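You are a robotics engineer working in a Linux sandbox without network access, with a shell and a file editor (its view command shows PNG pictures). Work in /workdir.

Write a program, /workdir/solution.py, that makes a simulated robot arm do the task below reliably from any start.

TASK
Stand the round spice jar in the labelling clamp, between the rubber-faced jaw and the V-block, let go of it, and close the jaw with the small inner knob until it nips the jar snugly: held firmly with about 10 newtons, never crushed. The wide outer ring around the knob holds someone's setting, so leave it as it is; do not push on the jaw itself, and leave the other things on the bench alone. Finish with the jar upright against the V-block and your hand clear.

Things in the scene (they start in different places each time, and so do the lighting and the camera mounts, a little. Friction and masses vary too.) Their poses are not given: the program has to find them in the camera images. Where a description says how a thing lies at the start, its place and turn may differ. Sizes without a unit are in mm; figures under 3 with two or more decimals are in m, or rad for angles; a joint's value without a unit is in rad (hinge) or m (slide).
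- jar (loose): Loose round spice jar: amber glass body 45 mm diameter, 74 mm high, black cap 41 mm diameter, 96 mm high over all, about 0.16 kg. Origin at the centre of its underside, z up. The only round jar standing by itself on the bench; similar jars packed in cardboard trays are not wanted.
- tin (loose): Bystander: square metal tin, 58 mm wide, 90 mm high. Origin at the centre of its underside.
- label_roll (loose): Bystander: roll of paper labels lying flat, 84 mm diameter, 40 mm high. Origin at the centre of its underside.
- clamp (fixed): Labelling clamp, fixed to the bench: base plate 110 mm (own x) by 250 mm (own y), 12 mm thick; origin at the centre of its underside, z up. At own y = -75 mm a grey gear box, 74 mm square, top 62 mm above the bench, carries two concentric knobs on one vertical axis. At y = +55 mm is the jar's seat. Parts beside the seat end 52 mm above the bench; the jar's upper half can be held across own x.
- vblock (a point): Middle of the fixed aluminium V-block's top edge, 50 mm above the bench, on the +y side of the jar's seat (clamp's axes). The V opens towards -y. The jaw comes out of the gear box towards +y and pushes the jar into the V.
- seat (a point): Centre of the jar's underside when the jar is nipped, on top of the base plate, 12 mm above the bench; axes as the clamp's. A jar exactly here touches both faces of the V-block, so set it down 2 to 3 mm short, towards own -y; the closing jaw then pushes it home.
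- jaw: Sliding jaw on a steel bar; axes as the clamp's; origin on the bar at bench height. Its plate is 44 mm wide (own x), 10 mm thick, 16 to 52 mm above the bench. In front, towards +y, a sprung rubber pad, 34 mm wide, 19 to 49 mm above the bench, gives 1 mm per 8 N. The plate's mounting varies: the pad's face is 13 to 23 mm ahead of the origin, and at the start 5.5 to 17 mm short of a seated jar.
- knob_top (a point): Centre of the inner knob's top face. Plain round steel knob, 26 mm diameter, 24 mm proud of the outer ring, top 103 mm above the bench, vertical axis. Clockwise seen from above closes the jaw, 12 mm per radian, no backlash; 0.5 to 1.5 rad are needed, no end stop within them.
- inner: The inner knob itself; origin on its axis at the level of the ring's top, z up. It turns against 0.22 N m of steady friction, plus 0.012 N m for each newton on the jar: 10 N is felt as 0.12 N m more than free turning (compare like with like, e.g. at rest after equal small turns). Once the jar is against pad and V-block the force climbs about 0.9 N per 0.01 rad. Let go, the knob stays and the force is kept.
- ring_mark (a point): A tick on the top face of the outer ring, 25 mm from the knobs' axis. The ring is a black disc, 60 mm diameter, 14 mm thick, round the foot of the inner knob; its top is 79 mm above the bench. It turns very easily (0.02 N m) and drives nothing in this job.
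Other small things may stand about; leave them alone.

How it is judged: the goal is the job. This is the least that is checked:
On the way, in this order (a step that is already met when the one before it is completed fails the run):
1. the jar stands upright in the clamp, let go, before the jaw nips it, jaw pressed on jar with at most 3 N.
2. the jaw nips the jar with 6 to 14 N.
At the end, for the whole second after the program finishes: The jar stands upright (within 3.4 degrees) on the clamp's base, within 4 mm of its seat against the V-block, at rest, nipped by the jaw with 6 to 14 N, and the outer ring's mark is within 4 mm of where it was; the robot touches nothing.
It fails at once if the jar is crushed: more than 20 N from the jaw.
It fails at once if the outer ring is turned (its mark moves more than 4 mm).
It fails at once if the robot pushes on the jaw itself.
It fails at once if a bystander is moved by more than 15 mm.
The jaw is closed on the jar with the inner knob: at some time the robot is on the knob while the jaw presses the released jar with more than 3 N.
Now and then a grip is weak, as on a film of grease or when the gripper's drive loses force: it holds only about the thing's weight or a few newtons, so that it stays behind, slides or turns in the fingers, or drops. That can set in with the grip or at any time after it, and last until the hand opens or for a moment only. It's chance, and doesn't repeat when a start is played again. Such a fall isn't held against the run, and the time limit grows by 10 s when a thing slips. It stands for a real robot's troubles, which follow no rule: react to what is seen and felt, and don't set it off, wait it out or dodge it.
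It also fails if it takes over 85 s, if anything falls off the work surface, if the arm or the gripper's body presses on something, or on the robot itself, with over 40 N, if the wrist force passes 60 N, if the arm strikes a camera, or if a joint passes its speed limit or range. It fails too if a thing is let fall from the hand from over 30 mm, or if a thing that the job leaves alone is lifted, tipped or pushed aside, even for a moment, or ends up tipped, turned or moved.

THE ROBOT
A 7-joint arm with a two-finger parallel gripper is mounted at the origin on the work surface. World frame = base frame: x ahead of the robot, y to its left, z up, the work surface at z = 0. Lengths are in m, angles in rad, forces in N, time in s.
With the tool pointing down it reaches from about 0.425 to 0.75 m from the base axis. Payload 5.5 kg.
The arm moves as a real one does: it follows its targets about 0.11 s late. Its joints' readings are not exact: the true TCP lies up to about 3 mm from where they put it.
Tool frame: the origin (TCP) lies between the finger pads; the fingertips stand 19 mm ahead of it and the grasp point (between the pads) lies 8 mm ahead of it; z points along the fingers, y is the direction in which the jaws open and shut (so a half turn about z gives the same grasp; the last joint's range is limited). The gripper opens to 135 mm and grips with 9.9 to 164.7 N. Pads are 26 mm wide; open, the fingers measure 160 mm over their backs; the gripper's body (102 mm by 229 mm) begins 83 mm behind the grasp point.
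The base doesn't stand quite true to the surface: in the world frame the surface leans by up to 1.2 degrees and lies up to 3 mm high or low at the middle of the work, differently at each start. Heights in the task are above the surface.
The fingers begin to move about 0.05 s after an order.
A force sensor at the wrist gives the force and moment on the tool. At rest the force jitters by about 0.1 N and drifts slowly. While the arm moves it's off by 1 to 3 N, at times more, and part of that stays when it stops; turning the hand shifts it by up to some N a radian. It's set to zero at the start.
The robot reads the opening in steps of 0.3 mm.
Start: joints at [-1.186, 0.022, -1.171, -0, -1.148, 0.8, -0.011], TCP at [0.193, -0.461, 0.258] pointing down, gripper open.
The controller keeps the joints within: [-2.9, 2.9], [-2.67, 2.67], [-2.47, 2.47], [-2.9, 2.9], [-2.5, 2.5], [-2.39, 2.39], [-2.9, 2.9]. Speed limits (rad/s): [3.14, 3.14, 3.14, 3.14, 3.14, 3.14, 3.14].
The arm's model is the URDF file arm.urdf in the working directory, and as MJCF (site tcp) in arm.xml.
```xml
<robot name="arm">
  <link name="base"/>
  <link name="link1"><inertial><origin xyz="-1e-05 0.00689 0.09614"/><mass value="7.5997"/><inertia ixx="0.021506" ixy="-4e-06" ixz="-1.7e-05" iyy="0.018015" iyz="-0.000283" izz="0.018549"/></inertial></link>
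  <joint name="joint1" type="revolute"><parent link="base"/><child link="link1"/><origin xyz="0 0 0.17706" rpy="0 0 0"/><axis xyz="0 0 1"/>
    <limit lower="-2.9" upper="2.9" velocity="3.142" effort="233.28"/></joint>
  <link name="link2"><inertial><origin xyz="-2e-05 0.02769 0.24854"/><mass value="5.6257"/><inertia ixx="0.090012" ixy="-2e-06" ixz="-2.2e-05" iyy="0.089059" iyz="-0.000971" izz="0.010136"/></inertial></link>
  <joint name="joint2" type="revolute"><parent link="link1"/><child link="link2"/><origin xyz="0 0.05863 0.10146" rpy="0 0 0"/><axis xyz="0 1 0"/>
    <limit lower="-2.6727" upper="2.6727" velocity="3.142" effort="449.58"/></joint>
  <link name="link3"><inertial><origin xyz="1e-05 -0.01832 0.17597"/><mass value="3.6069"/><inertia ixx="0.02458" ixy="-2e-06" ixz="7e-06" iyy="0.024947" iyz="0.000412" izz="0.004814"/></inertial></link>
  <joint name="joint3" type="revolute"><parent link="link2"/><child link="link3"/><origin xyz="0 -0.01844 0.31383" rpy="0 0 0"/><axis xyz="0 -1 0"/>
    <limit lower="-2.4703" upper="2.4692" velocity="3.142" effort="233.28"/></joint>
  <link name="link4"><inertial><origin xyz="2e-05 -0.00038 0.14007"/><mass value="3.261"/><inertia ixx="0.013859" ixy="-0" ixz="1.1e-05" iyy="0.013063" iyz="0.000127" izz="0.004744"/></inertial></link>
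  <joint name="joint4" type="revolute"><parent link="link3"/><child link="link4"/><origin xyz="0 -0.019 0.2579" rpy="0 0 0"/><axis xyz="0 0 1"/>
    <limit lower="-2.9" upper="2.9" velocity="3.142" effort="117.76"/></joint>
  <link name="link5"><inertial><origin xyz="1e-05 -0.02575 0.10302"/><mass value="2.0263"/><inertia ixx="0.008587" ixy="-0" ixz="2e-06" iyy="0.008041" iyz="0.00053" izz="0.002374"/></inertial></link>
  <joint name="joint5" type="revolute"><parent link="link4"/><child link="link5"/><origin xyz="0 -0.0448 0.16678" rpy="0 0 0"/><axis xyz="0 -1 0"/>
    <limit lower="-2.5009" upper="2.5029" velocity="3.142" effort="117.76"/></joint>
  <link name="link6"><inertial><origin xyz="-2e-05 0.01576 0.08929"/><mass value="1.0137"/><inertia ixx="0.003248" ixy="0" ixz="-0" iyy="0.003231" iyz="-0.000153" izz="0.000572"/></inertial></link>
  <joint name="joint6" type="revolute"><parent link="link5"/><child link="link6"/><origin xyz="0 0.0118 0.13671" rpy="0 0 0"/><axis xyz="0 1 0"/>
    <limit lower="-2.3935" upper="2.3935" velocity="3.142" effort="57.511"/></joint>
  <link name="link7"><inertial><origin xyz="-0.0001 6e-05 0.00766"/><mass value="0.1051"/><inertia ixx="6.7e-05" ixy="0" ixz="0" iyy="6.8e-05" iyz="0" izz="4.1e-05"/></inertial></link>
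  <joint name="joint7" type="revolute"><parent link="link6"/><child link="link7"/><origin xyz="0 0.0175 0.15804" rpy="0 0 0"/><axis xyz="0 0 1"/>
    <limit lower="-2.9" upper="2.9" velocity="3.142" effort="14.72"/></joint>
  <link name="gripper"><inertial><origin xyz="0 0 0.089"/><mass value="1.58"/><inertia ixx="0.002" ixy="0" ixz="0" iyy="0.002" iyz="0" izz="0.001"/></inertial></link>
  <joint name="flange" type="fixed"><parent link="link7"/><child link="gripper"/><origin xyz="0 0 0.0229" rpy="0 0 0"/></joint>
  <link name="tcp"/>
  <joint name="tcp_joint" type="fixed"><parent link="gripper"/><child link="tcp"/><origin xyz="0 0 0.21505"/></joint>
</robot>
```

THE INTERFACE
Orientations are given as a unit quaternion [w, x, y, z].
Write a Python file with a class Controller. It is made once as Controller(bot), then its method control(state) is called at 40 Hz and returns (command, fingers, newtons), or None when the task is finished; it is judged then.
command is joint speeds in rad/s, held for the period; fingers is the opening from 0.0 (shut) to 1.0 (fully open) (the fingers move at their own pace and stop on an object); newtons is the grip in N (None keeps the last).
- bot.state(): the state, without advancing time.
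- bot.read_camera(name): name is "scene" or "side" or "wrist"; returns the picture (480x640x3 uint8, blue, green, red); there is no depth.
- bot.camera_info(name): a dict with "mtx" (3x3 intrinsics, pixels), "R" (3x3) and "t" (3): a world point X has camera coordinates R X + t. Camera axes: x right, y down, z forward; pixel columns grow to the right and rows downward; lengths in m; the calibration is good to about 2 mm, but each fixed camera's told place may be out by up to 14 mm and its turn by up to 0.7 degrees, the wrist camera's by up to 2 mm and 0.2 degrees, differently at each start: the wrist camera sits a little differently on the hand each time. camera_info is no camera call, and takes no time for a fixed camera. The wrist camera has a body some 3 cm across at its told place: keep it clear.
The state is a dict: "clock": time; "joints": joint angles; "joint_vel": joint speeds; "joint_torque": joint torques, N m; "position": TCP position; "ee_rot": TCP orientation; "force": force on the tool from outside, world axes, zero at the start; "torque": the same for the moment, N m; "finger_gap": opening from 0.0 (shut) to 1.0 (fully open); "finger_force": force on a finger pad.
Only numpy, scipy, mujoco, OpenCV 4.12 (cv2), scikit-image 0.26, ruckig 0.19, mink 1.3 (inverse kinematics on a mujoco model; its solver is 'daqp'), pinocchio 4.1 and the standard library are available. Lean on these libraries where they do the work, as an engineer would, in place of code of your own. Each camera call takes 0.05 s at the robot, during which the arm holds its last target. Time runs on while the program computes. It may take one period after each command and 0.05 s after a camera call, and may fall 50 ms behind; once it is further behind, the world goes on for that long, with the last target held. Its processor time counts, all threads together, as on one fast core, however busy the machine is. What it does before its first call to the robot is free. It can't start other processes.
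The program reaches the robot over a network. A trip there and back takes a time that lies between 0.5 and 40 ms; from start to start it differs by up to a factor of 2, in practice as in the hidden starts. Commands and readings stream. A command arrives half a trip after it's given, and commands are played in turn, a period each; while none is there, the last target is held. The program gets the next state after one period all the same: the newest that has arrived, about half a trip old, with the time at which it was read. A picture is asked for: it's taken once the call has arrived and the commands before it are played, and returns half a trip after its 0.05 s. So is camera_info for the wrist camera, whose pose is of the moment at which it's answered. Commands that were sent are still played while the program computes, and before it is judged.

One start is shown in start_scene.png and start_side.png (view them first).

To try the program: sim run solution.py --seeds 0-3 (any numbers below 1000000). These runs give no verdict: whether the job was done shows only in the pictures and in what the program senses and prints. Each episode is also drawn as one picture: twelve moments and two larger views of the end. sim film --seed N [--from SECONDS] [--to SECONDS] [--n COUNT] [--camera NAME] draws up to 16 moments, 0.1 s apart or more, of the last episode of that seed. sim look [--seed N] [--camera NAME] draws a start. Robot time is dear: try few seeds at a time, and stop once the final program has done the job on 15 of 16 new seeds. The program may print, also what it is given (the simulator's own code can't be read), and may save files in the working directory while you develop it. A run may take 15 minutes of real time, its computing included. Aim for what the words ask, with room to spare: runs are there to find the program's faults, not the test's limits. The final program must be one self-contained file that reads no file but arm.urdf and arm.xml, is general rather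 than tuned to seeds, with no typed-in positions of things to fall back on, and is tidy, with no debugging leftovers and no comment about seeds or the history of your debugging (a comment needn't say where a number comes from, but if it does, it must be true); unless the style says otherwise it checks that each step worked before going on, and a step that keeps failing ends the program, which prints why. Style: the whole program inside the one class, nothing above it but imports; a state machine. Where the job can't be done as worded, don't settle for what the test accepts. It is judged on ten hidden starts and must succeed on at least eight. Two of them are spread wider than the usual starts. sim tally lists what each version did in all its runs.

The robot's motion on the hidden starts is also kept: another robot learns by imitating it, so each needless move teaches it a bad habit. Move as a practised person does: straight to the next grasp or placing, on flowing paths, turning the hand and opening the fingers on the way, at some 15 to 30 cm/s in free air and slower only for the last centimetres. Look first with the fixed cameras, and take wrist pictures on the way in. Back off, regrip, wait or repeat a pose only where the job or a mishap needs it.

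View /workdir/start_scene.png

View /workdir/start_side.png

```bash
cd /workdir; ls -la; cat arm.xml; sim --help; sim run --help; sim look --help; sim film --help; nproc
```

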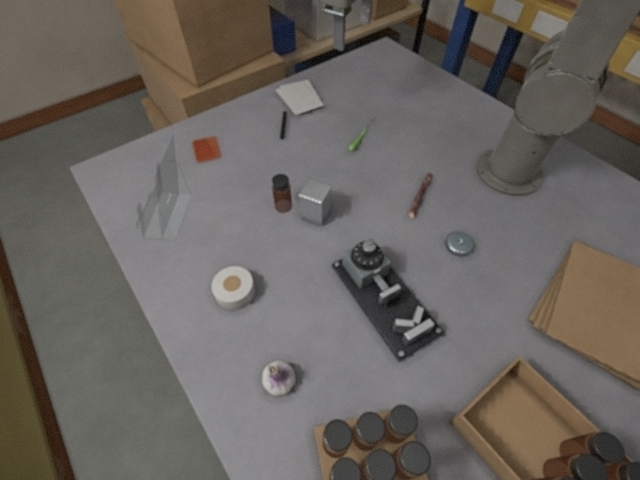

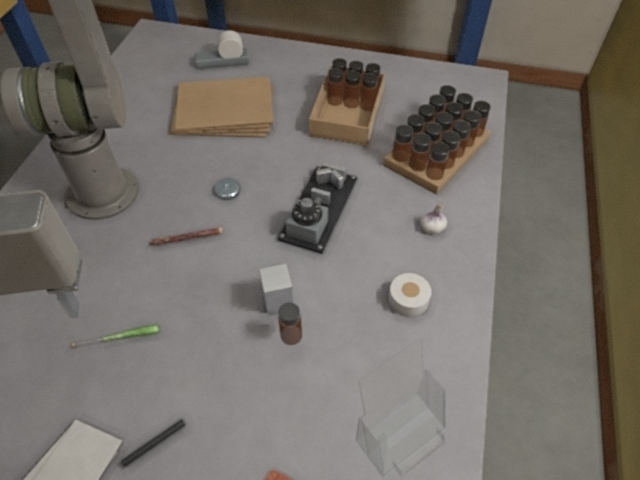

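```text
total 768
drwxr-xr-x  3 agent agent   4096 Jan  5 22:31 .
drwxr-xr-x 23 root  root    4096 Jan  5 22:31 ..
-rw-r--r--  1 agent agent   3487 Jan  1  1970 arm.urdf
-rw-r--r--  1 agent agent   2418 Jan  1  1970 arm.xml
drwxr-xr-x  2 agent agent   4096 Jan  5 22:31 pics
-rw-r--r--  1 agent agent 396458 Jan  1  1970 start_scene.png
-rw-r--r--  1 agent agent 366163 Jan  1  1970 start_side.png
<mujoco model="arm">
  <compiler angle="radian" eulerseq="XYZ"/>
  <worldbody>
    <body name="link1" pos="0 0 0.17706" euler="0 0 0">
      <joint name="joint1" axis="0 0 1" range="-2.9 2.9" armature="1.71"/>
      <inertial pos="-1e-05 0.00689 0.09614" mass="7.5997" fullinertia="0.021506 0.018015 0.018549 -4e-06 -1.7e-05 -0.000283"/>
      <body name="link2" pos="0 0.05863 0.10146" euler="0 0 0">
        <joint name="joint2" axis="0 1 0" range="-2.6727 2.6727" armature="3.37"/>
        <inertial pos="-2e-05 0.02769 0.24854" mass="5.6257" fullinertia="0.090012 0.089059 0.010136 -2e-06 -2.2e-05 -0.000971"/>
        <body name="link3" pos="0 -0.01844 0.31383" euler="0 0 0">
          <joint name="joint3" axis="0 -1 0" range="-2.4703 2.4692" armature="1.45"/>
          <inertial pos="1e-05 -0.01832 0.17597" mass="3.6069" fullinertia="0.02458 0.024947 0.004814 -2e-06 7e-06 0.000412"/>
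          <body name="link4" pos="0 -0.019 0.2579" euler="0 0 0">
            <joint name="joint4" axis="0 0 1" range="-2.9 2.9" armature="2.5"/>
            <inertial pos="2e-05 -0.00038 0.14007" mass="3.261" fullinertia="0.013859 0.013063 0.004744 -0 1.1e-05 0.000127"/>
            <body name="link5" pos="0 -0.0448 0.16678" euler="0 0 0">
              <joint name="joint5" axis="0 -1 0" range="-2.5009 2.5029" armature="1.46"/>
              <inertial pos="1e-05 -0.02575 0.10302" mass="2.0263" fullinertia="0.008587 0.008041 0.002374 -0 2e-06 0.00053"/>
              <body name="link6" pos="0 0.0118 0.13671" euler="0 0 0">
                <joint name="joint6" axis="0 1 0" range="-2.3935 2.3935" armature="0.541"/>
                <inertial pos="-2e-05 0.01576 0.08929" mass="1.0137" fullinertia="0.003248 0.003231 0.000572 0 -0 -0.000153"/>
                <body name="link7" pos="0 0.0175 0.15804" euler="0 0 0">
                  <joint name="joint7" axis="0 0 1" range="-2.9 2.9" armature="0.133"/>
                  <inertial pos="-0.0001 6e-05 0.00766" mass="0.1051" fullinertia="6.7e-05 6.8e-05 4.1e-05 0 0 0"/>
                  <body name="gripper" pos="0 0 0.0229" euler="0 0 0">
                    <inertial pos="0 0 0.089" mass="1.58" diaginertia="0.002 0.002 0.001"/>
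                    <site name="tcp" pos="0 0 0.21505"/>
                  </body>
                </body>
              </body>
            </body>
          </body>
        </body>
      </body>
    </body>
  </worldbody>
</mujoco>usage: sim [-h] {run,look,film,tally} ...

positional arguments:
  {run,look,film,tally}

options:
  -h, --help            show this help message and exit
usage: sim run [-h] [--seeds SEEDS] [--film] program

positional arguments:
  program

options:
  -h, --help     show this help message and exit
  --seeds SEEDS
  --film
usage: sim look [-h] [--seed SEED] [--camera CAMERA]

options:
  -h, --help       show this help message and exit
  --seed SEED
  --camera CAMERA
usage: sim film [-h] [--seed SEED] [--from START] [--to STOP] [--n N]
                [--camera CAMERA]

options:
  -h, --help       show this help message and exit
  --seed SEED
  --from START
  --to STOP
  --n N
  --camera CAMERA
4
```

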